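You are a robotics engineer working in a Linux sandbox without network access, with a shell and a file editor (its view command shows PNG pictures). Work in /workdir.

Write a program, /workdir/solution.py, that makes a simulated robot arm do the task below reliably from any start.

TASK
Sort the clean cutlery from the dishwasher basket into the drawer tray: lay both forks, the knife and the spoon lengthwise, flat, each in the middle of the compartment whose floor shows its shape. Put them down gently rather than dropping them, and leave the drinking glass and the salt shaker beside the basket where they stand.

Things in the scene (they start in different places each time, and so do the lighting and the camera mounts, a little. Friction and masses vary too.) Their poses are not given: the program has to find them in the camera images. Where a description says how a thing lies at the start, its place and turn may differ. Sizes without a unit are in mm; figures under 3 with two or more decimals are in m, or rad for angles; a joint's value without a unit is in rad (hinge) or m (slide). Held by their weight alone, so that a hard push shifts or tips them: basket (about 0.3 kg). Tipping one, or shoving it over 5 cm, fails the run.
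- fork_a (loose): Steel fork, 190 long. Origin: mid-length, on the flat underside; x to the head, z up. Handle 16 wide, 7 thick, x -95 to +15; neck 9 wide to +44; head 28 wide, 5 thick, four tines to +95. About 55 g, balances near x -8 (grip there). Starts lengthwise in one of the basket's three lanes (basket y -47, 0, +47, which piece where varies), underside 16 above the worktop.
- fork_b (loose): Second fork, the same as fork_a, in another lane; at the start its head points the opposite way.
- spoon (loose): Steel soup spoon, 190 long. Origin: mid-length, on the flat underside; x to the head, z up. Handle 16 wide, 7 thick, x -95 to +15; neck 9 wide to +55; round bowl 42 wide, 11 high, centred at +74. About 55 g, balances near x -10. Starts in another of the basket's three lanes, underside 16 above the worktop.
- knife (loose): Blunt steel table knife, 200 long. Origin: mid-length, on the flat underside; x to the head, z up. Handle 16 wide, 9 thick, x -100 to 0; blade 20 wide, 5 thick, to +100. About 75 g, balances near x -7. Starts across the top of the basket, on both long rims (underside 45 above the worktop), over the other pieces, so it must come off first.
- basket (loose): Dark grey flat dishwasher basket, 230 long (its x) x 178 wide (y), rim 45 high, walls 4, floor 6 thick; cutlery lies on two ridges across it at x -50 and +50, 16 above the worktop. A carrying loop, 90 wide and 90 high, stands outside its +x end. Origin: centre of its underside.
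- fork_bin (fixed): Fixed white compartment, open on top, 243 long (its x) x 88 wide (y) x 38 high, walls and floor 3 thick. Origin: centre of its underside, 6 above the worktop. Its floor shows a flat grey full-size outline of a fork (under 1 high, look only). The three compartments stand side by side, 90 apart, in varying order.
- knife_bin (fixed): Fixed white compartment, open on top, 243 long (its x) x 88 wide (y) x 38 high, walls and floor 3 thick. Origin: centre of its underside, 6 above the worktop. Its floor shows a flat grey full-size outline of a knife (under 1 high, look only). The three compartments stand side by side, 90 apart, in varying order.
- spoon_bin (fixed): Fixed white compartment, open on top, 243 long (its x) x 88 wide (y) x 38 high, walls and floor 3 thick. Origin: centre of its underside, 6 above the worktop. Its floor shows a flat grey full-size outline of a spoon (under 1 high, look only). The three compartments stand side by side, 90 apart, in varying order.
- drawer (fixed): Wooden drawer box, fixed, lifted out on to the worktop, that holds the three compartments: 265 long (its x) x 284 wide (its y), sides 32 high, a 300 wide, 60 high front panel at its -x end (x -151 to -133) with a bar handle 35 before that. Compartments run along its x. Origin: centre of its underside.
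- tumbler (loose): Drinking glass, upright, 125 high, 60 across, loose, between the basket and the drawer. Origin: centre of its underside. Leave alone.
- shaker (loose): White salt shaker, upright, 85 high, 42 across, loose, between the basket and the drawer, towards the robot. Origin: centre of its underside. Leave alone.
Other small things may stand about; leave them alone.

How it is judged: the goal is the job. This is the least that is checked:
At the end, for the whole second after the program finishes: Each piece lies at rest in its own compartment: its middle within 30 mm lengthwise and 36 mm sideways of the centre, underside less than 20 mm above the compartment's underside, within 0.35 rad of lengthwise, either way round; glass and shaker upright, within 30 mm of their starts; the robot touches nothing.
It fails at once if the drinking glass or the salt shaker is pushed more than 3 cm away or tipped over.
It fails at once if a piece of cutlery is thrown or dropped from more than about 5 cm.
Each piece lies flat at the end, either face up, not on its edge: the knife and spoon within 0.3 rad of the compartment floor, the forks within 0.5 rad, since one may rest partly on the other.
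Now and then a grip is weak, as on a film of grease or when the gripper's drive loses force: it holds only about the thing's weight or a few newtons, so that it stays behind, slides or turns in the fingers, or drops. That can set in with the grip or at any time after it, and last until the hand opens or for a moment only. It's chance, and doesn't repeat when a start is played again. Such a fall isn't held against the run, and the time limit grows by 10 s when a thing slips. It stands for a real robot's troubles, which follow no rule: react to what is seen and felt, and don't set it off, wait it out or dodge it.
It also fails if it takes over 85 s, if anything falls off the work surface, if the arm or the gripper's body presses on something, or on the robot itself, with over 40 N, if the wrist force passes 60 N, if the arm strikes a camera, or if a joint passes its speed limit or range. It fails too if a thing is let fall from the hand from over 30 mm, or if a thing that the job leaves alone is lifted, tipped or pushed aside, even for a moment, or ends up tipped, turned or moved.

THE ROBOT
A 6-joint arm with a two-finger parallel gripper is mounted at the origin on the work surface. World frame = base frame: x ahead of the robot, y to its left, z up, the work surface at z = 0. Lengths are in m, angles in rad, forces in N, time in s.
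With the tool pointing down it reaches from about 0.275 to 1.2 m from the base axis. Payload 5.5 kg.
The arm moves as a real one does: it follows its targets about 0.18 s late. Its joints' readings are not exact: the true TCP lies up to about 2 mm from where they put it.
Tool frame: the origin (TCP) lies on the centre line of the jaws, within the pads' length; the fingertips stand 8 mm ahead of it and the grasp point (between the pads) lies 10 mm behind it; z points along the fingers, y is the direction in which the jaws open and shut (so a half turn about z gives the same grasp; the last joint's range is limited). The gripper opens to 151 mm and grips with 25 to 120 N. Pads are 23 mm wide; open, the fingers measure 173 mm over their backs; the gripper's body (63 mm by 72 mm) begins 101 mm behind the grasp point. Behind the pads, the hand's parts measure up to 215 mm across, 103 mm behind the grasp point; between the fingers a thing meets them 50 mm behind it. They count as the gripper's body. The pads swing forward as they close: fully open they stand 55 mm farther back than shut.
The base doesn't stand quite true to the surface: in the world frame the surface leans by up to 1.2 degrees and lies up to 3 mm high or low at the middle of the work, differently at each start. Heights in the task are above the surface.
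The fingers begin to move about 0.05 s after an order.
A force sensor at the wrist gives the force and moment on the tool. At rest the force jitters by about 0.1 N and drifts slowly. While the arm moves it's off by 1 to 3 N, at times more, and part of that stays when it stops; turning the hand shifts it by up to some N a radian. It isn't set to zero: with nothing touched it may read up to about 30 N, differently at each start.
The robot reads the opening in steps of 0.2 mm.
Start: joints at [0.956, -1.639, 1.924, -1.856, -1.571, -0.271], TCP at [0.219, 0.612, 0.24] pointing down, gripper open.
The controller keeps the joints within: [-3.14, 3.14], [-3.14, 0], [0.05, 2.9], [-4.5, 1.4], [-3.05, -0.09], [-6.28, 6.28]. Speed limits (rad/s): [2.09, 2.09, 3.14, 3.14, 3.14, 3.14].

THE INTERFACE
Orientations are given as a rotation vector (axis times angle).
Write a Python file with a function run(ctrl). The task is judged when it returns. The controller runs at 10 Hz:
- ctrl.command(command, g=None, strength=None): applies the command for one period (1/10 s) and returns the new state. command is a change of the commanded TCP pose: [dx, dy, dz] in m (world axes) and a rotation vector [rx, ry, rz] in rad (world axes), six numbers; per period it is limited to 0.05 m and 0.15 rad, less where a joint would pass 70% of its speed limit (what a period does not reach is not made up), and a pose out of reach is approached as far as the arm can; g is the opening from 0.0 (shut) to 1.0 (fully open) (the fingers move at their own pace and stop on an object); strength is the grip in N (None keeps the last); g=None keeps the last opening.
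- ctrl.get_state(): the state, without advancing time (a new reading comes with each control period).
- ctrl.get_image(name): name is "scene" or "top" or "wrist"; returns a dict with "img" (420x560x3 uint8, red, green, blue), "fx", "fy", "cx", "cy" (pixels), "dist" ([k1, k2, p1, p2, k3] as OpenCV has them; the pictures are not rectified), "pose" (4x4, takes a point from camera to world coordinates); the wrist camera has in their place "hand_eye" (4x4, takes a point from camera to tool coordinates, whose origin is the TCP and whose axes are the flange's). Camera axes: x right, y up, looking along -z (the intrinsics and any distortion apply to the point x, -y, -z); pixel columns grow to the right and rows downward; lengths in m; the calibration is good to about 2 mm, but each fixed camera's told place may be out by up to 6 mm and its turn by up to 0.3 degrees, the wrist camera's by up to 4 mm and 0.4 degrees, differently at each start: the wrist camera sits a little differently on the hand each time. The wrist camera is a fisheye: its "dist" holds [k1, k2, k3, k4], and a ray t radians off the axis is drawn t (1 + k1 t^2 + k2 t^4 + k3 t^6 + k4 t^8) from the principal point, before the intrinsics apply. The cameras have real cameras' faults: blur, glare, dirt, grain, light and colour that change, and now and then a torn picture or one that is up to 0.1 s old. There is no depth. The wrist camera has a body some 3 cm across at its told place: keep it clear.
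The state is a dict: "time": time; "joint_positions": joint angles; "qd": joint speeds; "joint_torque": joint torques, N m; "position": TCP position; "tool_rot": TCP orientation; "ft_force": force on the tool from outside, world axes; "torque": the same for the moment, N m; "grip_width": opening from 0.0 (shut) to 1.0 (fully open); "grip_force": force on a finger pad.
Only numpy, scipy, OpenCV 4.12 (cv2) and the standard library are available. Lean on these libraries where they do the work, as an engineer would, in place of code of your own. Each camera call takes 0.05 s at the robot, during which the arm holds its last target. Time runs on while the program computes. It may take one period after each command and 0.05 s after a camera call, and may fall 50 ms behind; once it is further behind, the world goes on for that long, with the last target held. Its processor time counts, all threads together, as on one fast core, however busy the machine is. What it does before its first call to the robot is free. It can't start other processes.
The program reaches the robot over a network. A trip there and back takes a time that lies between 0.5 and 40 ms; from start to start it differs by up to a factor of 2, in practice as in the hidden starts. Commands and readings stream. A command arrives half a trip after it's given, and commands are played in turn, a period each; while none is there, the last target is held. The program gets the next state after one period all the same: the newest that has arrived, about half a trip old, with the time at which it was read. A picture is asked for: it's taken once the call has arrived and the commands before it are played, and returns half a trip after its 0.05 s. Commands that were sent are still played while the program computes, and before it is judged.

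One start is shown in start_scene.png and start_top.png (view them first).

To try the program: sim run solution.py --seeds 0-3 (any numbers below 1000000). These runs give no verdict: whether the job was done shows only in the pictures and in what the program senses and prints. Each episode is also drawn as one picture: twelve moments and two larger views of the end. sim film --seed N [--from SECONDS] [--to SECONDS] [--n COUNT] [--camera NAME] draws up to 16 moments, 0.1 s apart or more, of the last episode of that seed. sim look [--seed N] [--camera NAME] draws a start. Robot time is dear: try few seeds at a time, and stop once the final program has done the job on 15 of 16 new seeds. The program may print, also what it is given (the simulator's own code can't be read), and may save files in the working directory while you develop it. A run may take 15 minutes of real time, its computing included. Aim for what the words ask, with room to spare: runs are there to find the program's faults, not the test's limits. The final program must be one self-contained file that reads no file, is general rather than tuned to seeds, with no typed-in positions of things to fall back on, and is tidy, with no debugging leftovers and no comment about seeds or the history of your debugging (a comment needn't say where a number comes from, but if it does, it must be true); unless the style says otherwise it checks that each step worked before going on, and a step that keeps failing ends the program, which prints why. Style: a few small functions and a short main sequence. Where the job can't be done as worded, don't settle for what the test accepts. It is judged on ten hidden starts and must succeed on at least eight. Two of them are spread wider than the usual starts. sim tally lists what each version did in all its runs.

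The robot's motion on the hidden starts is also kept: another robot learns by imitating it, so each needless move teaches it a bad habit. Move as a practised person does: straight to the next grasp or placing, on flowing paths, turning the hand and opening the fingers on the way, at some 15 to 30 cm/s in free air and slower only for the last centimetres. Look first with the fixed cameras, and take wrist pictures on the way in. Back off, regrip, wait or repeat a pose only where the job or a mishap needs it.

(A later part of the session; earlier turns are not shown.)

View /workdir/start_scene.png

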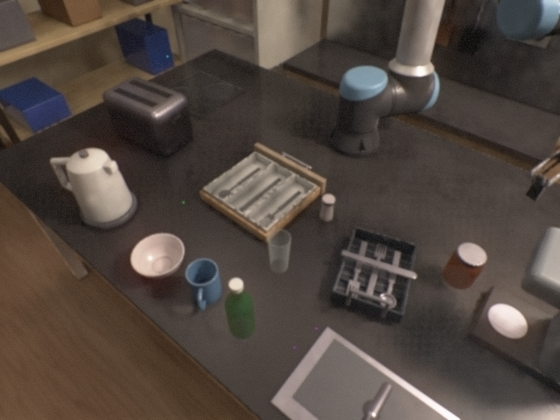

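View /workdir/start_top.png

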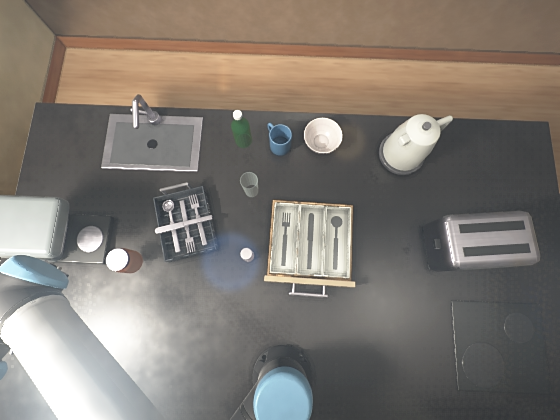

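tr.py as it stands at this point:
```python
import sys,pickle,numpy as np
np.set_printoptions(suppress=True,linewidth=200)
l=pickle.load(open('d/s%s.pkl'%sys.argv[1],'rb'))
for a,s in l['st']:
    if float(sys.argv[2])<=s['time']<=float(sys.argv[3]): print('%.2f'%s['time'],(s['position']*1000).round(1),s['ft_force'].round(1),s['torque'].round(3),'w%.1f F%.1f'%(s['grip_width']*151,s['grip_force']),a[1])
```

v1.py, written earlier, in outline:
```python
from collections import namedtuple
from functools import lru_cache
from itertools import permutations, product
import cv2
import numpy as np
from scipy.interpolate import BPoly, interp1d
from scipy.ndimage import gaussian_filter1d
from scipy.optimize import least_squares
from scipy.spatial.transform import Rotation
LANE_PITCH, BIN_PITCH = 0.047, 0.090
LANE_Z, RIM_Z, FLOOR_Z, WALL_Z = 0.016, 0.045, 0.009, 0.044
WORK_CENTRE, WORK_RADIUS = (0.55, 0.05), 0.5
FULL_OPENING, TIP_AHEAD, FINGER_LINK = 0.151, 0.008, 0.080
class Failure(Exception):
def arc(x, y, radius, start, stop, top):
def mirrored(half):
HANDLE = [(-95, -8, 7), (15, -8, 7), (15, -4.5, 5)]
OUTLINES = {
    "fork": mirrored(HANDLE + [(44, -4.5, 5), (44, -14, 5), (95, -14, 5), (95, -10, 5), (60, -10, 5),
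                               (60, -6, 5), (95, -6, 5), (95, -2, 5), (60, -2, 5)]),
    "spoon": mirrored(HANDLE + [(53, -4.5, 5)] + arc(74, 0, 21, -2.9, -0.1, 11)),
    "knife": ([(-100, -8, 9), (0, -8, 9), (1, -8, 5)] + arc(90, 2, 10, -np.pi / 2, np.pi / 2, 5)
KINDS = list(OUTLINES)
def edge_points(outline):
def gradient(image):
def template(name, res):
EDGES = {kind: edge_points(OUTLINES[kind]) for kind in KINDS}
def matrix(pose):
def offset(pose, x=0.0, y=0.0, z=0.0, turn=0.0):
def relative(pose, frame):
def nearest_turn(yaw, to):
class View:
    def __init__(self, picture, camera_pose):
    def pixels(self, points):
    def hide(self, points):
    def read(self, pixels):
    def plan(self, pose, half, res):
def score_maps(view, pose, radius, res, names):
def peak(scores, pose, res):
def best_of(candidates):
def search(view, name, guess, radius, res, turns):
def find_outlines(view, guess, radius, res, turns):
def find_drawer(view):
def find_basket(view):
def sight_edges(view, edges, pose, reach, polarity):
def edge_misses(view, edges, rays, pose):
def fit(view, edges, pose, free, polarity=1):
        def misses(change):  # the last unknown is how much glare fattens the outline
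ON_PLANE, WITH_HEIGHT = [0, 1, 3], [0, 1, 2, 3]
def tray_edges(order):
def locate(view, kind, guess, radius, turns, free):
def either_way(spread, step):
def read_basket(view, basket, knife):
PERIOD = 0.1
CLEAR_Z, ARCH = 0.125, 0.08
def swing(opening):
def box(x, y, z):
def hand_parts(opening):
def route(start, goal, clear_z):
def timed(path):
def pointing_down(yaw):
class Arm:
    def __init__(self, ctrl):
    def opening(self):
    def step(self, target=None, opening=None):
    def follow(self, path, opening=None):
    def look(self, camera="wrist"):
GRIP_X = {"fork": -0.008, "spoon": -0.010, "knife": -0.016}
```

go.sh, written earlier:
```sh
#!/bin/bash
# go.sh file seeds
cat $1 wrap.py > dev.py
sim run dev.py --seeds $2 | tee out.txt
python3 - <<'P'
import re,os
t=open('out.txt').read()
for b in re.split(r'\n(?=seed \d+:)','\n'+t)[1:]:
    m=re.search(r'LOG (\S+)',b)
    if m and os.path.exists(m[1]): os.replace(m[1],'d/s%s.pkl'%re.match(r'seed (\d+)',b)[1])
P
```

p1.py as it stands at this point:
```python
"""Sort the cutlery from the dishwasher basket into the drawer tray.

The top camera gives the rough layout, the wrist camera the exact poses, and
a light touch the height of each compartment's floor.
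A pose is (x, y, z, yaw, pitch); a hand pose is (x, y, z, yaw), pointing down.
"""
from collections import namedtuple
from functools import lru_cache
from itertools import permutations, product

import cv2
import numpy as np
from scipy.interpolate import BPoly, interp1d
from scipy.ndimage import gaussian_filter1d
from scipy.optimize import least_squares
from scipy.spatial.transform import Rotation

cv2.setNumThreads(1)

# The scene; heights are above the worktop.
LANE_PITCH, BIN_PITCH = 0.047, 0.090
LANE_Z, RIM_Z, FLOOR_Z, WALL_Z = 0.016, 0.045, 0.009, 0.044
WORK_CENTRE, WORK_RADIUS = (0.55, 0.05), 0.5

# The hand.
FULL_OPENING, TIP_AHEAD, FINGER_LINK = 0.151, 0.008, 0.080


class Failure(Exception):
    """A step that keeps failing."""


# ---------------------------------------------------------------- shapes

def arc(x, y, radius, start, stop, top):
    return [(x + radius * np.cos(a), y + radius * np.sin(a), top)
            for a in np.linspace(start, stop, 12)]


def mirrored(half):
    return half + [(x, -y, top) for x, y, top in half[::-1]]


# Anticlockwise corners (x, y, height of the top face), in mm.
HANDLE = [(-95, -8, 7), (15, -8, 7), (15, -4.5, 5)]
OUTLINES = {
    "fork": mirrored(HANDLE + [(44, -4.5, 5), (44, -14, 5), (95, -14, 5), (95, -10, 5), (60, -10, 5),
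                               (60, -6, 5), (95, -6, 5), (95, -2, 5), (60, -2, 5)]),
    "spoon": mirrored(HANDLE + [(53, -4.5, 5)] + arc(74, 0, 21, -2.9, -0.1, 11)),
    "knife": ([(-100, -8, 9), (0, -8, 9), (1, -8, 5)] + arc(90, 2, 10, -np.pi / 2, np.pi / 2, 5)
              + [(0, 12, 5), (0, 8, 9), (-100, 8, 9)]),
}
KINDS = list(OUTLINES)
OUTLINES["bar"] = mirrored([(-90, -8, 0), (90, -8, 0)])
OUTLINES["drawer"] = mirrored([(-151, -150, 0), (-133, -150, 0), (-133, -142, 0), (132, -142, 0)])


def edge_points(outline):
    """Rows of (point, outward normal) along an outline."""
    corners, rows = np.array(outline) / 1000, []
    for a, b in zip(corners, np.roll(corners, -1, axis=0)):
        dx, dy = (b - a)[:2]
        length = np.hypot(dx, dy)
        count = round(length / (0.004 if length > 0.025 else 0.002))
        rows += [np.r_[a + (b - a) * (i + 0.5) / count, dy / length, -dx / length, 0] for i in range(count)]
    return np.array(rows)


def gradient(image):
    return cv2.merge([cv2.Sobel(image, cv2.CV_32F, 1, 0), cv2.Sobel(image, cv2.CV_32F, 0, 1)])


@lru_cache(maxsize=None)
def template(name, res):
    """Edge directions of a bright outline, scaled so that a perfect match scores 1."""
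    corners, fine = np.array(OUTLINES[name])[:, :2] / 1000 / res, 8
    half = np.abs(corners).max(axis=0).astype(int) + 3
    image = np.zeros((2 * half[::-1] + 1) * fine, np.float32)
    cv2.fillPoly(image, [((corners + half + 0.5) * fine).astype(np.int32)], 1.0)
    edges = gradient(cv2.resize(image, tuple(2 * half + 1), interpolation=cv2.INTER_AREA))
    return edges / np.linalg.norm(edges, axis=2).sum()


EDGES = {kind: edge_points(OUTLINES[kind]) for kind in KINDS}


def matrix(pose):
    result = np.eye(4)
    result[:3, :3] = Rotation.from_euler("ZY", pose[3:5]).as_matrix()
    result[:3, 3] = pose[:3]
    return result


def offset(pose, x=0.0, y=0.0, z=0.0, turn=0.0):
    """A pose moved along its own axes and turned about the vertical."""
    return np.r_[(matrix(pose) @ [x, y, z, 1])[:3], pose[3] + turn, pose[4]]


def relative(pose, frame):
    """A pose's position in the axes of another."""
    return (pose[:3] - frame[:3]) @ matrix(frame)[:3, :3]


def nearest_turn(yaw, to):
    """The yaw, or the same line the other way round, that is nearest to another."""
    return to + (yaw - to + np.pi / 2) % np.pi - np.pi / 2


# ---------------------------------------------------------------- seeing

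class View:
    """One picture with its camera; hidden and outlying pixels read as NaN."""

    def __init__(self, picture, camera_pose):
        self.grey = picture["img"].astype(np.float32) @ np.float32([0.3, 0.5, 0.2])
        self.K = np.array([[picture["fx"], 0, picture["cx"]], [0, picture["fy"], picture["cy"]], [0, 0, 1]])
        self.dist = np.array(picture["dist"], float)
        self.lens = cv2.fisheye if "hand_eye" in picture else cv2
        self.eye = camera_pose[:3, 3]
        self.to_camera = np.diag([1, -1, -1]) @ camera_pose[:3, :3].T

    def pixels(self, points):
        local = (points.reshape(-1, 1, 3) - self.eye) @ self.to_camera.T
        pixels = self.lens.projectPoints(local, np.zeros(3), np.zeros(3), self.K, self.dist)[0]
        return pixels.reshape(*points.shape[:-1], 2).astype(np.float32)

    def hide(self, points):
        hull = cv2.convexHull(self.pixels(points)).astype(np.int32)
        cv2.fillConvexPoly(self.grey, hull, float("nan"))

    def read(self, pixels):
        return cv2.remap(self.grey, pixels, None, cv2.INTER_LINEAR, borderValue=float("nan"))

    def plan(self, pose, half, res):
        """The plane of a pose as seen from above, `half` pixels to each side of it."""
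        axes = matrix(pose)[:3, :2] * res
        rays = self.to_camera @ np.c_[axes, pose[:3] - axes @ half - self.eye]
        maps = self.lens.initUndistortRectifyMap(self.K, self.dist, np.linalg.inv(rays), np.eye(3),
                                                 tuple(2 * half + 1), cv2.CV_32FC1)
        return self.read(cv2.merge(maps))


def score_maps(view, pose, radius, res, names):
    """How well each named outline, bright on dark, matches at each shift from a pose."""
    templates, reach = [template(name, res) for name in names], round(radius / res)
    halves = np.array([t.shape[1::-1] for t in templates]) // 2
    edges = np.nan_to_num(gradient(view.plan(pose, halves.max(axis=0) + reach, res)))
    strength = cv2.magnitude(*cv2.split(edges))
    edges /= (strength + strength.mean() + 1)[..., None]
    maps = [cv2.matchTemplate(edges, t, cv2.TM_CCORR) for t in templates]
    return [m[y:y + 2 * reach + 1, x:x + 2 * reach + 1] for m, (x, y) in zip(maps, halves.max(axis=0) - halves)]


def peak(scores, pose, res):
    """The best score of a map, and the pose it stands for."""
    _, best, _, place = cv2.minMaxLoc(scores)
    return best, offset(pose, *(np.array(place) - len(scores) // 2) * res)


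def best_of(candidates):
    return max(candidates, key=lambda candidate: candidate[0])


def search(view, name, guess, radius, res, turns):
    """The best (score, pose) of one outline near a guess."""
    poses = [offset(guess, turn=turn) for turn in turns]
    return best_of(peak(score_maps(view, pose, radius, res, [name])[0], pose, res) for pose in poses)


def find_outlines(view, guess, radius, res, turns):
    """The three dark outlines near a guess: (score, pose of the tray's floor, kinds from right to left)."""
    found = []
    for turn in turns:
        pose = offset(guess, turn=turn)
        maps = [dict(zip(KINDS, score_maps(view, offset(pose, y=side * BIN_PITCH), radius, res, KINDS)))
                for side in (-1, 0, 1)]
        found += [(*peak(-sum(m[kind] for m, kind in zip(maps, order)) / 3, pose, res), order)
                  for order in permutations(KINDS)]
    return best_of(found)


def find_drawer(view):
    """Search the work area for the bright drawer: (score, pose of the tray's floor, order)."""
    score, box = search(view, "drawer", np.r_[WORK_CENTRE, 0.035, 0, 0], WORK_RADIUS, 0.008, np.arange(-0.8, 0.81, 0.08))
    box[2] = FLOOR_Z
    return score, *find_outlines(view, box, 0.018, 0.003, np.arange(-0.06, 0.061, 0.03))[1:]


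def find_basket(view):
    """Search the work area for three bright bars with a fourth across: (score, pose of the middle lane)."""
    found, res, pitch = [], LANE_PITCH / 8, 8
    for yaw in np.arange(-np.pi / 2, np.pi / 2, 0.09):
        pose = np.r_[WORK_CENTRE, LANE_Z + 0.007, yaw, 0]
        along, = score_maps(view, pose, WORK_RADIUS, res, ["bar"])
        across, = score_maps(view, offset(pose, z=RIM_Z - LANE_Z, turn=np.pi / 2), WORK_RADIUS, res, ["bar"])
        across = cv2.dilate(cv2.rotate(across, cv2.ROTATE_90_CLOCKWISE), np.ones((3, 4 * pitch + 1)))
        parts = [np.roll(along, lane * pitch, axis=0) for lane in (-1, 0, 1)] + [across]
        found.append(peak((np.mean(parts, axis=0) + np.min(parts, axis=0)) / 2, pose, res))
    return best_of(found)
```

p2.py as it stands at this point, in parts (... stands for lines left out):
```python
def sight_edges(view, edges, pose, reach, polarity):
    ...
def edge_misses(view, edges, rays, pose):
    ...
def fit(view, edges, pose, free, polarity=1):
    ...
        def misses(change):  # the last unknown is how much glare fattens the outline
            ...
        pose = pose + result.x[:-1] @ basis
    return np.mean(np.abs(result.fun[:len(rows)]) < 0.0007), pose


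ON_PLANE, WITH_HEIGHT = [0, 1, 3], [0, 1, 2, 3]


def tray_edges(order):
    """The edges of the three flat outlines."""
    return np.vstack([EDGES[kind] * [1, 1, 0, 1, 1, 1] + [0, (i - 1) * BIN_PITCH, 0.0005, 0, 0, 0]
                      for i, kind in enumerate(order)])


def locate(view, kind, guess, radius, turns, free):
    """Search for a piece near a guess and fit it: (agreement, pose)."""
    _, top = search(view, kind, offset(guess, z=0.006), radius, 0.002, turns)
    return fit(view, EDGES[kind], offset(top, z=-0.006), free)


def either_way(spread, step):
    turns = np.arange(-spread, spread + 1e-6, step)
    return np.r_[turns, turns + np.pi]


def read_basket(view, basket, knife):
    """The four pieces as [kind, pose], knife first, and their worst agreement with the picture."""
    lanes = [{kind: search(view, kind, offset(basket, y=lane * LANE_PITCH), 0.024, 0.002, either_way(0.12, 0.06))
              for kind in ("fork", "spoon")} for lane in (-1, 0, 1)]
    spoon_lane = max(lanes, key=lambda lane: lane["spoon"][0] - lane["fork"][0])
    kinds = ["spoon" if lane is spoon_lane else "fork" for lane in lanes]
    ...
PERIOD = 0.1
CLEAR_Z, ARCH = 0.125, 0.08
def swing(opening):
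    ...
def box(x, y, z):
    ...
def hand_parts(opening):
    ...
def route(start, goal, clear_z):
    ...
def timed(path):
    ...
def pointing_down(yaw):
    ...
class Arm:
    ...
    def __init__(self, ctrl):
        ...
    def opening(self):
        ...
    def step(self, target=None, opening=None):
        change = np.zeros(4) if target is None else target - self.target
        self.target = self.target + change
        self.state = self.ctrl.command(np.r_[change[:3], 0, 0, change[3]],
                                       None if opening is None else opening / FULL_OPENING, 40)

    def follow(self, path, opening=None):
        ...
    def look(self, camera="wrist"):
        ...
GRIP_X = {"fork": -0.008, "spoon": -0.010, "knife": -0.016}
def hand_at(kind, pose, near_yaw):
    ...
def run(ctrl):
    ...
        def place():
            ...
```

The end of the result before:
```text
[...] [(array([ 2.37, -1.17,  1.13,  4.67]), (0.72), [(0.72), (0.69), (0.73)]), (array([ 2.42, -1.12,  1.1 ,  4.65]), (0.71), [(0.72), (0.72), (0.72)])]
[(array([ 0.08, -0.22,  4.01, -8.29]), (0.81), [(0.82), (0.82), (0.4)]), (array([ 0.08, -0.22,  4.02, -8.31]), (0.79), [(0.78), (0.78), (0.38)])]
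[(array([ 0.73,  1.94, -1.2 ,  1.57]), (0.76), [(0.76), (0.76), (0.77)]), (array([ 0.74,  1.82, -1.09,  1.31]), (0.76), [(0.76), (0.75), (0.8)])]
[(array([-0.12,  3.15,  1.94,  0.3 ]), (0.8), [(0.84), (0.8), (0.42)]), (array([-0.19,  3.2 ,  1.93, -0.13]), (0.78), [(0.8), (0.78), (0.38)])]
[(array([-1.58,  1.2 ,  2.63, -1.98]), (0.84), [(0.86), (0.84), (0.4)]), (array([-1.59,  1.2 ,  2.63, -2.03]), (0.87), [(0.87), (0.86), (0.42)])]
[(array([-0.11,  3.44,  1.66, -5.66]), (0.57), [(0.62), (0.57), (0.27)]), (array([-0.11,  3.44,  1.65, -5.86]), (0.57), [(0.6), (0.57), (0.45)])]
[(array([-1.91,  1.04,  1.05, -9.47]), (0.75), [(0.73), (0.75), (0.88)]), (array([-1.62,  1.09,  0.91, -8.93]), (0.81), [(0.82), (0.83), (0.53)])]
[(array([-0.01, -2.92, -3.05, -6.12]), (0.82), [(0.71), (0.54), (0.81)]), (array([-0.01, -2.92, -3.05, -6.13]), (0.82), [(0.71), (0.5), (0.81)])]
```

```bash
cd /workdir; python3 - <<'E'
s=open('p1.py').read()
s=s.replace('''EDGES = {kind: edge_points(OUTLINES[kind]) for kind in KINDS}
''','''EDGES = {name: edge_points(outline) for name, outline in OUTLINES.items()}
''')
s=s.replace('''(132, -142, 0)])
''','''(132.5, -142, 0)])
# The light outer link of the open hand, in axes along the tool's y, z and x, measured from wrist pictures.
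OUTLINES["link"] = arc(98.9, 13.9, 8.3, -1.25, 1.89, 3.7) + arc(24.5, -10.8, 8.3, 1.89, 5.03, 3.7)
LINK_POSE = np.array([0, -0.1286, 0.0167, 0, 0])
''')
a=s.index('def find_outlines');b=s.index('def find_basket')
s=s[:a]+'''def find_drawer(view, guess, radius, res, turns):
    """The bright drawer near a guess at the pose of the tray's floor: (score, that pose)."""
    score, rim = search(view, "drawer", offset(guess, z=DRAWER_Z - FLOOR_Z), radius, res, turns)
    return score, offset(rim, z=FLOOR_Z - DRAWER_Z)


def order_scores(view, floor, radius, turns):
    """How well each of ORDERS explains the dark outlines on the tray's floor."""
    scores = []
    for turn in turns:
        bins = [offset(offset(floor, turn=turn), y=side * BIN_PITCH) for side in (-1, 0, 1)]
        maps = [dict(zip(KINDS, score_maps(view, pose, radius, 0.003, KINDS))) for pose in bins]
        scores.append([-sum(m[kind] for m, kind in zip(maps, order)).min() / 3 for order in ORDERS])
    return np.max(scores, axis=0)


'''+s[b:]
s=s.replace('KINDS = list(OUTLINES)\n','KINDS = list(OUTLINES)\nORDERS = list(permutations(KINDS))\n')
s=s.replace('FLOOR_Z, WALL_Z = 0.016, 0.045, 0.009, 0.044','FLOOR_Z, DRAWER_Z, WALL_Z = 0.016, 0.045, 0.009, 0.032, 0.044')
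open('p1.py','w').write(s)
s=open('p2.py').read()
a=s.index('def tray_edges');b=s.index('def locate')
s=s[:a]+'''def tray_edges(order):
    """The three flat outlines, dark on bright, and the top of the drawer's sides and back."""
    outlines = [EDGES[kind] * [1, 1, 0, -1, -1, 0] + [0, (i - 1) * BIN_PITCH, 0.0005, 0, 0, 0]
                for i, kind in enumerate(order)]
    rim = EDGES["drawer"][EDGES["drawer"][:, 0] > -0.1] + [0, 0, DRAWER_Z - FLOOR_Z, 0, 0, 0]
    return np.vstack(outlines + [rim])


def mount_error(picture):
    """How far the wrist camera sits from its told place, from where it sees the open hand's links."""
    view = View(picture, picture["hand_eye"][[1, 2, 0, 3]])
    edges = np.vstack([EDGES["link"], EDGES["link"] * [-1, 1, 1, -1, 1, 1]])
    _, pose = best_of(fit(view, edges, offset(LINK_POSE, y=y), WITH_HEIGHT) for y in (-0.005, 0, 0.005))
    agreement, pose = fit(view, edges, pose, WITH_HEIGHT)
    return agreement, (LINK_POSE - pose)[[2, 0, 1]]


'''+s[b:]
s=s[:s.index('GRIP_X = ')]
s=s.replace("else opening / FULL_OPENING, 40)","else opening / FULL_OPENING, 30)")
open('p2.py','w').write(s)
E
cat > p3.py <<'E'
GRIP_X = {"fork": -0.008, "spoon": -0.010, "knife": -0.0125}


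def hand_at(kind, pose, near_yaw):
    return np.r_[offset(pose, x=GRIP_X[kind])[:2], pose[2] + TIP_AHEAD - 0.003, nearest_turn(pose[3], near_yaw)]


def line(a, b):
    return timed(np.linspace(a, b, 200))


def run(ctrl):
    np.set_printoptions(suppress=True, legacy='1.25')
    arm = Arm(ctrl)
    q, arm.camera_shift = mount_error(ctrl.get_image("wrist"))
    top = arm.look("top")
    sd, drawer = find_drawer(top, np.r_[WORK_CENTRE, FLOOR_Z, 0, 0], WORK_RADIUS, 0.008, np.arange(-0.8, 0.81, 0.08))
    votes = order_scores(top, drawer, 0.015, [-0.04, 0, 0.04])
    sb, basket = find_basket(top)
    sk, knife = search(top, "bar", offset(basket, z=0.03, turn=np.pi / 2), 0.09, 0.003, np.arange(-0.2, 0.21, 0.05))
    print('mount', round(q,2), (arm.camera_shift*1e3).round(1), 'top', np.round([sd,sb,sk],2), votes.round(2))
    knife[2] = RIM_Z
    hover = np.r_[knife[:2], 0.16, nearest_turn(knife[3], arm.target[3])]
    arm.follow(route(arm.target, hover, CLEAR_Z), 0.12)
    arm.step(); arm.step()
    qb, pieces = read_basket(arm.look(), basket, knife)
    base = np.median([p[2] - (RIM_Z if k == "knife" else LANE_Z) for k, p in pieces])
    print('t', round(arm.state['time'],1), round(qb,2), 'surface', [(k,round(1e3*(p[2] - (RIM_Z if k == "knife" else LANE_Z)), 1)) for k, p in pieces])
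    forks = 0

    def lost():
        print('LOST', arm.state['time'], arm.state['position'].round(3))
        h = arm.target.copy(); h[2] = 0.2
        arm.follow(line(arm.target, h), 0.12); arm.follow([h] * 4)
        for c in ('wrist', 'top', 'scene'): arm.look(c)
        raise Failure
    def carry(path):
        for p in path:
            arm.step(p)
            if arm.opening < 0.006: lost()
    for n, (kind, pose) in enumerate(pieces):
        pose[2] = base + (LANE_Z if n else RIM_Z)
        goal = hand_at(kind, pose, arm.target[3])
        if n == 0:
            arm.follow(line(arm.target, goal), 0.034)
        else:
            path = route(arm.target, goal, CLEAR_Z)
            k = np.nonzero(path[:, 2] > goal[2] + 0.08)[0][-1] + 2
            arm.follow(path[:3]); arm.follow(path[3:k], 0.034)
            q, seen = locate(arm.look(), kind, pose, 0.012, [-0.04, 0, 0.04], ON_PLANE)
            print(kind, 'relook', round(q, 2), (1e3*relative(seen, pose)).round(1), round(seen[3] - pose[3], 3), end=' ')
            pose = seen
            change = hand_at(kind, pose, goal[3]) - goal
            arm.follow(path[k:] + np.minimum(1, np.linspace(0.3, 1.6, len(path) - k))[:, None] * change)
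        arm.step(); arm.step()
        for i in range(3):
            arm.step(opening=0)
        q, held = locate(arm.look(), kind, pose, 0.012, [-0.04, 0, 0.04], ON_PLANE)
        rel = relative(held, np.r_[arm.target, 0])
        print(kind, 'held', round(q, 2), (1e3*rel).round(1), round(nearest_turn(held[3] - arm.target[3], 0), 3), round(arm.opening*1e3,1))
        side = 0
        if kind == "fork":
            side = (-0.016, 0.016)[forks]; forks += 1

        def place():
            p = offset(drawer, y=(ORDERS[votes.argmax()].index(kind) - 1) * BIN_PITCH + side, x=-rel[0])
            return np.r_[p[:2], p[2] + TIP_AHEAD + 0.005, nearest_turn(drawer[3], 0)]
        if n == 0:
            hover = place(); hover[2] = 0.124
            carry(route(arm.target, hover, CLEAR_Z))
            arm.step(); arm.step()
            view = arm.look()
            s, drawer = find_drawer(view, drawer, 0.024, 0.003, [-0.06, -0.03, 0, 0.03, 0.06])
            q, drawer = fit(view, tray_edges(ORDERS[votes.argmax()]), drawer, WITH_HEIGHT)
            print('drawer', round(s, 2), round(q, 2), drawer.round(4), order_scores(view, drawer, 0.003, [0]).round(2))
            carry(line(arm.target, place()))
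        else:
            path = route(arm.target, place(), CLEAR_Z)
            carry(path)
        arm.step(); arm.step()
        for i in range(40):
            f = arm.state['ft_force'][2]
            arm.step(arm.target - [0, 0, 0.0004, 0])
            if arm.state['ft_force'][2] - f > 3:
                break
        d = arm.state['position'][2] - TIP_AHEAD + swing(0.016) - drawer[2]
        slope = (base - drawer[2] + FLOOR_Z) / (basket[1] - drawer[1])
        print('   touch', round(arm.state['ft_force'][2] - f, 1), 'dz', round(d*1e3, 1), 'with slope', round(1e3*(d - slope * (arm.target[1] - drawer[1])), 1), 'dy', round(arm.target[1]-drawer[1], 2), 'w', round(arm.opening*1e3, 1), round(arm.state['grip_force'], 1))
        arm.step(arm.target + [0, 0, 0.001, 0], 0.021)
        arm.step(); arm.look()
    arm.follow(line(arm.target, arm.target + [0, 0, 0.1, 0]))
E
sed -i '/^    print("basket"/d' p2.py; cat p1.py p2.py p3.py > v1.py; time ./go.sh v1.py 1-6
```

```text
seed 1: ran (43.42 s, 0.58 s of it while the program computed)
  peaks (forces smoothed over 0.04 s; joint_speed as a share of its limit): {'wrist_N': 43.93, 'joint_speed': 0.33}
  printed:
    mount 0.82 [1.8 1.7 0.5] top [0.71 0.64 0.63] [0.43 0.35 0.38 0.33 0.33 0.36]
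    t 2.8 0.79 surface [('knife', 0.7), ('fork', 2.2), ('fork', 1.9), ('spoon', 0.9)]
    knife held 1.0 [11.8 -0.9 -5. ] 0.01 13.7
    drawer 0.42 0.62 [ 0.6467 -0.1248  0.0077  0.0719  0.    ] [0.5  0.36 0.42 0.32 0.3  0.35]
       touch 4.4 dz -0.5 with slope -1.0 dy 0.09 w 13.7 32.2
    fork relook 0.79 [-1.9 -0.7  0. ] -0.003 fork held 0.94 [ 9.7  0.8 -5. ] 0.001 13.4
       touch 10.3 dz -0.7 with slope -0.1 dy -0.11 w 13.4 37.6
    fork relook 0.85 [5.9 1.6 0. ] -0.004 fork held 1.0 [-1.3  1.  -5. ] -0.009 13.4
       touch 8.5 dz -0.9 with slope -0.4 dy -0.07 w 13.4 34.9
    spoon relook 0.71 [-1.2 -1.   0. ] -0.012 spoon held 0.95 [11.8  1.2 -5. ] -0.005 13.7
       touch 4.0 dz -0.5 with slope -0.5 dy -0.0 w 13.4 32.3
    LOG d/r15510701.pkl
seed 2: ran (39.61 s, 0.48 s of it while the program computed)
  peaks (forces smoothed over 0.04 s; joint_speed as a share of its limit): {'wrist_N': 28.75, 'joint_speed': 0.27}
  printed:
    mount 0.8 [ 2.5 -0.5 -0.1] top [0.66 0.59 0.61] [0.55 0.49 0.5  0.53 0.57 0.66]
    t 2.7 0.81 surface [('knife', 2.6), ('fork', 2.0), ('fork', -0.2), ('spoon', 1.5)]
    knife held 0.96 [11.8 -2.1 -5. ] 0.006 13.9
    drawer 0.38 0.8 [ 0.5878 -0.1125  0.0075 -0.037   0.    ] [0.36 0.3  0.3  0.35 0.35 0.47]
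       touch 13.9 dz -2.0 with slope -1.3 dy -0.09 w 13.7 36.5
    fork relook 0.83 [5.2 0.7 0. ] 0.004 fork held 0.91 [-0.7 -0.2 -5. ] -0.005 13.7
       touch 12.6 dz 0.3 with slope -0.3 dy 0.07 w 13.7 36.4
    fork relook 0.91 [-2.6  0.1  0. ] 0.008 fork held 0.89 [ 7.2 -0.1 -5. ] -0.003 13.7
       touch 13.5 dz 0.8 with slope -0.1 dy 0.11 w 13.7 37.3
    spoon relook 0.92 [-2.3 -0.   0. ] 0.002 spoon held 0.96 [ 9.6  0.2 -5. ] -0.008 13.7
       touch 16.7 dz -0.7 with slope -0.7 dy 0.0 w 13.7 38.3
    LOG d/r15500011.pkl
seed 3: ran (40.6 s, 0.43 s of it while the program computed)
  peaks (forces smoothed over 0.04 s; joint_speed as a share of its limit): {'wrist_N': 24.15, 'joint_speed': 0.25}
  printed:
    mount 0.84 [-0.8 -0.2  2. ] top [0.77 0.52 0.62] [0.53 0.49 0.49 0.52 0.59 0.67]
    t 2.7 0.7 surface [('knife', 0.8), ('fork', -0.3), ('spoon', -4.1), ('fork', -4.0)]
    knife held 0.98 [12.1 -1.3 -5. ] 0.007 13.9
    drawer 0.34 0.76 [ 0.6081 -0.1054  0.0093  0.1052  0.    ] [0.37 0.31 0.3  0.35 0.35 0.46]
       touch 12.4 dz -2.0 with slope -2.6 dy -0.09 w 13.9 37.2
    fork relook 0.9 [ 3.7 -1.6  0. ] 0.011 fork held 0.8 [-6.1  0.7 -5. ] 0.003 13.7
       touch 9.0 dz -1.0 with slope -0.5 dy 0.07 w 13.7 34.8
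    spoon relook 0.96 [-2.4  2.5  0. ] 0.014 spoon held 0.9 [10.4  0.8 -5. ] -0.006 13.7
       touch 3.2 dz -1.8 with slope -1.8 dy -0.0 w 15.1 12.3
    fork relook 0.87 [-2.   2.3  0. ] 0.009 fork held 0.92 [ 8.7  0.6 -5. ] -0.002 13.7
       touch 13.7 dz -1.2 with slope -0.6 dy 0.1 w 13.7 39.0
    LOG d/r15500926.pkl
seed 4: stopped at 8.60 s: the force at the wrist passed 60 N (8.6 s, 0.42 s of it while the program computed)
  peaks (forces smoothed over 0.04 s; joint_speed as a share of its limit): {'wrist_N': 61.14, 'joint_speed': 0.26}
  printed:
    mount 0.82 [-0.9 -0.5 -2.9] top [0.74 0.59 0.63] [0.69 0.54 0.6  0.49 0.49 0.54]
    t 3.0 0.78 surface [('knife', 3.7), ('fork', 3.8), ('fork', 1.5), ('spoon', 2.7)]
    knife held 0.96 [12. -1. -5.] 0.007 13.7
    drawer 0.44 0.5 [ 0.5282 -0.1257  0.0131  0.0214  0.    ] [0.31 0.3  0.29 0.31 0.27 0.29]
    LOG d/r15458685.pkl
seed 5: ran (40.41 s, 0.47 s of it while the program computed)
  peaks (forces smoothed over 0.04 s; joint_speed as a share of its limit): {'wrist_N': 28.74, 'joint_speed': 0.29}
  printed:
    mount 0.87 [-2.4 -1.7 -2.1] top [0.68 0.57 0.59] [0.39 0.33 0.34 0.36 0.47 0.55]
    t 2.8 0.65 surface [('knife', 1.9), ('spoon', 2.3), ('fork', 2.5), ('fork', 4.8)]
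    knife held 1.0 [11.6 -1.  -5. ] 0.003 13.9
    drawer 0.39 0.79 [ 0.5168 -0.062   0.0094  0.0487  0.    ] [0.27 0.19 0.2  0.25 0.31 0.45]
       touch 9.4 dz -4.2 with slope -3.6 dy -0.09 w 13.7 34.5
    spoon relook 0.65 [-1.9 -0.8  0. ] -0.004 spoon held 0.94 [11.1  0.3 -5. ] -0.002 13.7
       touch 9.5 dz -2.6 with slope -2.6 dy -0.0 w 13.7 34.5
    fork relook 0.72 [-2.3 -1.1  0. ] 0.002 fork held 0.95 [ 9.5  0.3 -5. ] 0.006 13.7
       touch 12.1 dz -1.3 with slope -1.7 dy 0.07 w 13.7 36.2
    fork relook 0.78 [6.6 1.2 0. ] 0.002 fork held 0.98 [-1.   0.1 -5. ] -0.001 13.7
       touch 17.1 dz -0.8 with slope -1.5 dy 0.11 w 13.7 39.0
    LOG d/r15522438.pkl
seed 6: ran (37.67 s, 0.55 s of it while the program computed)
  peaks (forces smoothed over 0.04 s; joint_speed as a share of its limit): {'wrist_N': 26.02, 'joint_speed': 0.31}
  printed:
    mount 0.78 [-0.7 -0.5  3.8] top [0.76 0.57 0.6 ] [0.49 0.58 0.54 0.66 0.47 0.51]
    t 2.9 0.77 surface [('knife', 3.9), ('fork', 1.2), ('fork', 1.4), ('spoon', 2.1)]
    knife held 0.98 [12.2 -2.  -5. ] 0.007 13.9
    drawer 0.49 0.62 [ 0.6261 -0.0917  0.0085  0.0736  0.    ] [0.26 0.32 0.3  0.41 0.27 0.32]
       touch 11.0 dz 1.0 with slope 1.0 dy -0.0 w 13.9 35.8
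    fork relook 0.82 [ 8.2 -1.3  0. ] 0.003 fork held 0.13 [-3.  -0.1 -5. ] -0.005 13.7
       touch 12.9 dz 1.1 with slope 0.7 dy 0.07 w 13.7 37.7
    fork relook 0.91 [-4.4  1.2  0. ] -0.005 fork held 0.96 [ 9.  -0.4 -5. ] -0.002 13.7
       touch 11.9 dz 1.5 with slope 0.8 dy 0.11 w 13.7 36.6
    spoon relook 0.91 [-3.1  0.6  0. ] -0.002 spoon held 0.95 [10.8  0.  -5. ] -0.011 13.9
       touch 9.2 dz 0.7 with slope 1.2 dy -0.09 w 13.7 34.6
    LOG d/r15567884.pkl
seed 1 drawn, picture: /workdir/pics/film_30_1.png
seed 2 drawn, picture: /workdir/pics/film_30_2.png
seed 3 drawn, picture: /workdir/pics/film_30_3.png
seed 4 drawn, picture: /workdir/pics/film_30_4.png
seed 5 drawn, picture: /workdir/pics/film_30_5.png
seed 6 drawn, picture: /workdir/pics/film_30_6.png
6 run

real	2m14.961s
user	0m0.086s
sys	0m0.033s
```

```bash
cd /workdir; python3 tr.py 4 3.5 9 | awk 'NR<12 || NR>28'; python3 tr.py 1 9 13 | head -0; cat > t4.py <<'E'
from v1 import *
import pickle,sys
np.set_printoptions(suppress=True,linewidth=200,precision=4)
class C:
    def get_state(s): return s.e[2]
    def get_image(s,n): return s.e[1]
ims=[]
for sd in range(1,7):
    l=pickle.load(open('d/s%d.pkl'%sd,'rb')); c=C(); c.e=l['img'][1]
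    top=Arm(c).look('top'); _,d=find_drawer(top, np.r_[WORK_CENTRE, FLOOR_Z, 0, 0], WORK_RADIUS, 0.008, np.arange(-0.8, 0.81, 0.08))
    o=ORDERS[order_scores(top,d,.015,[-.04,0,.04]).argmax()]
    c.e=l['img'][4]; a=Arm(c); a.camera_shift=mount_error(l['img'][0][1])[1]; v=a.look()
    s,d=find_drawer(v,d,.024,.003,[-0.06, -0.03, 0, 0.03, 0.06]); E=tray_edges(o); q,p=fit(v,E,d,WITH_HEIGHT)
    n=(E[:,2]<.001).sum()
    print(sd,d,q,p,fit(v,E,p,WITH_HEIGHT),fit(v,E[:n],p,WITH_HEIGHT),fit(v,E[n:],p,WITH_HEIGHT),sep='\n  ')
    im=cv2.resize(c.e[1]['img'][:330,:,::-1],None,fx=1.6,fy=1.6)
    for u in v.pixels(E[:,:3]@matrix(p)[:3,:3].T+p[:3]): cv2.circle(im,tuple(((u+.5)*1.6).astype(int).tolist()),1,(0,0,255),-1)
    ims.append(im)
cv2.imwrite('m.png',np.vstack([np.hstack(ims[i:i+2]) for i in (0,2,4)]))
E
python3 t4.py
```

View /workdir/m.png

```text
3.54 [554.  181.2 154.5] [-16.5  -1.2  -4.6] [ 0.029  0.531 -0.167] w85.7 F0.0 0.2251655629139073
3.64 [554.7 179.7 146.1] [-16.5  -0.3  -5.3] [ 0.048  0.535 -0.171] w69.5 F0.0 0.2251655629139073
3.74 [555.6 177.2 133.1] [-16.4  -1.5  -4.4] [ 0.015  0.546 -0.172] w53.6 F0.0 0.2251655629139073
3.84 [556.7 174.2 116.6] [-16.9  -1.5  -4.5] [ 0.011  0.53  -0.171] w37.5 F0.0 0.2251655629139073
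3.94 [557.6 171.   99.4] [-17.1  -2.   -6. ] [-0.024  0.536 -0.169] w34.0 F0.0 0.2251655629139073
4.04 [558.4 168.2  84.2] [-17.   -2.3  -6.8] [-0.014  0.531 -0.171] w34.0 F0.0 0.2251655629139073
4.14 [559.2 165.9  72.1] [-16.5  -2.1  -6.1] [-0.022  0.511 -0.17 ] w34.0 F0.0 0.2251655629139073
4.24 [559.6 164.2  63.1] [-16.4  -2.4  -6.4] [-0.026  0.505 -0.173] w34.0 F0.0 0.2251655629139073
4.34 [559.8 163.2  57.4] [-16.4  -1.7  -6.2] [-0.021  0.523 -0.162] w34.0 F0.0 None
4.44 [560.  162.7  54.7] [-16.5  -1.7  -5.5] [-0.01   0.534 -0.167] w34.0 F0.0 None
4.54 [560.1 162.5  53.7] [-16.6  -1.5  -5.5] [-0.002  0.528 -0.173] w31.3 F0.0 0.0
6.42 [548.7  57.7 184.3] [-16.5  -0.7  -6.1] [ 0.035  0.511 -0.2  ] w13.7 F30.0 None
6.52 [547.2  44.1 183.4] [-16.9   0.3  -5.7] [ 0.045  0.51  -0.192] w13.7 F30.0 None
6.62 [545.7  30.6 181.3] [-17.4   0.3  -5.9] [ 0.028  0.505 -0.176] w13.7 F30.0 None
6.72 [544.2  17.2 178. ] [-17.4   0.4  -5.9] [ 0.046  0.497 -0.178] w13.7 F30.0 None
6.82 [542.8   4.  173.1] [-17.2   0.8  -6.4] [ 0.019  0.498 -0.151] w13.7 F30.0 None
6.92 [541.4  -8.4 166.6] [-16.9   0.6  -5. ] [-0.023  0.493 -0.155] w13.7 F30.0 None
7.02 [540.2 -18.9 158.4] [-16.2   0.1  -5.6] [-0.052  0.493 -0.139] w13.7 F30.0 None
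7.12 [539.3 -26.8 149.2] [-16.8  -0.3  -6.7] [-0.059  0.484 -0.128] w13.7 F30.0 None
7.22 [538.6 -31.8 140.1] [-17.1  -0.4  -6.3] [-0.047  0.483 -0.122] w13.7 F30.0 None
7.32 [538.1 -34.3 132.5] [-16.5   0.1  -5.8] [-0.014  0.469 -0.126] w13.7 F30.0 None
7.42 [537.9 -35.4 127.6] [-17.    0.6  -6.6] [ 0.025  0.479 -0.118] w13.7 F30.0 None
7.52 [537.9 -35.7 125.2] [-17.6   0.3  -6.3] [ 0.041  0.487 -0.118] w13.7 F30.0 None
7.69 [537.9 -35.9 124.1] [-16.8   0.5  -5.7] [ 0.052  0.47  -0.126] w13.7 F30.0 None
7.79 [537.7 -36.  122.8] [-16.2   0.6  -5.4] [ 0.053  0.443 -0.113] w13.7 F30.0 None
7.89 [536.9 -36.1 118.9] [-16.1   0.9  -5.3] [ 0.052  0.426 -0.113] w13.7 F30.0 None
7.99 [535.1 -36.1 111. ] [-16.9   1.5  -5.3] [ 0.074  0.438 -0.117] w13.7 F30.0 None
8.09 [532.4 -36.1  99.1] [-17.1  -0.2  -5.9] [ 0.043  0.448 -0.12 ] w13.7 F30.0 None
8.19 [528.8 -36.1  84. ] [-16.9  -0.4  -5.9] [ 0.054  0.454 -0.124] w13.7 F30.0 None
8.29 [524.8 -36.1  68.4] [-16.9   0.7  -5.9] [ 0.051  0.48  -0.124] w13.7 F30.0 None
8.39 [521.3 -36.   54.4] [-18.1   1.1  -5.6] [ 0.049  0.507 -0.121] w13.7 F30.2 None
8.49 [519.  -36.2  43.6] [-15.4   1.3  -1.3] [ 0.098  0.077 -0.13 ] w13.7 F30.8 None
1
  [ 0.6464 -0.1259  0.009   0.08    0.    ]
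  0.6211072664359861
  [ 0.6468 -0.125   0.0067  0.0705  0.    ]
  (np.float64(0.6193771626297578), array([ 0.6467, -0.125 ,  0.0067,  0.0704,  0.    ]))
  (np.float64(0.6755447941888619), array([ 0.6487, -0.1248,  0.0065,  0.0737,  0.    ]))
  (np.float64(0.5808383233532934), array([ 0.6457, -0.1228,  0.0112,  0.0664,  0.    ]))
2
  [ 0.5876 -0.1119  0.009  -0.02    0.    ]
  0.7917414721723519
  [ 0.5881 -0.1128  0.0067 -0.0379  0.    ]
  (np.float64(0.7953321364452424), array([ 0.5881, -0.1128,  0.0067, -0.0379,  0.    ]))
  (np.float64(0.9033942558746736), array([ 0.5881, -0.1132,  0.0074, -0.0387,  0.    ]))
  (np.float64(0.9885057471264368), array([ 0.5883, -0.1129,  0.0107, -0.0369,  0.    ]))
3
  [ 0.6073 -0.103   0.009   0.11    0.    ]
  0.7575757575757576
  [ 0.6082 -0.1057  0.0087  0.1046  0.    ]
  (np.float64(0.7575757575757576), array([ 0.6082, -0.1057,  0.0086,  0.1045,  0.    ]))
  (np.float64(0.8341968911917098), array([ 0.6085, -0.1059,  0.0089,  0.1078,  0.    ]))
  (np.float64(0.0), array([ 0.61  , -0.1075,  0.0181,  0.104 ,  0.    ]))
4
  [ 0.5321 -0.1295  0.009   0.03    0.    ]
  0.5669565217391305
  [ 0.5348 -0.1255  0.0128  0.018   0.    ]
  (np.float64(0.5565217391304348), array([ 0.5349, -0.1255,  0.0128,  0.0182,  0.    ]))
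  (np.float64(0.5623471882640587), array([ 0.5377, -0.1257,  0.0117,  0.018 ,  0.    ]))
  (0.0, array([ 0.6369, -0.0502,  0.3176,  0.0201,  0.    ]))
5
  [ 0.518 -0.062  0.009  0.06   0.   ]
  0.7892857142857143
  [ 0.517  -0.0623  0.0085  0.0475  0.    ]
  (np.float64(0.7910714285714285), array([ 0.517 , -0.0623,  0.0085,  0.0475,  0.    ]))
  (np.float64(0.8207792207792208), array([ 0.517 , -0.0629,  0.0095,  0.0478,  0.    ]))
  (np.float64(0.9884393063583815), array([ 0.5172, -0.0625,  0.0125,  0.048 ,  0.    ]))
6
  [ 0.6245 -0.0915  0.009   0.08    0.    ]
  0.6230088495575221
  [ 0.6263 -0.0918  0.0079  0.0725  0.    ]
  (np.float64(0.6176991150442478), array([ 0.6263, -0.0918,  0.0078,  0.0725,  0.    ]))
  (np.float64(0.6745406824146981), array([ 0.6286, -0.0919,  0.0081,  0.0727,  0.    ]))
  (np.float64(0.5882352941176471), array([ 0.6323, -0.0909,  0.0228,  0.0749,  0.    ]))
Exception ignored on flushing sys.stdout:
BrokenPipeError: [Errno 32] Broken pipe
```

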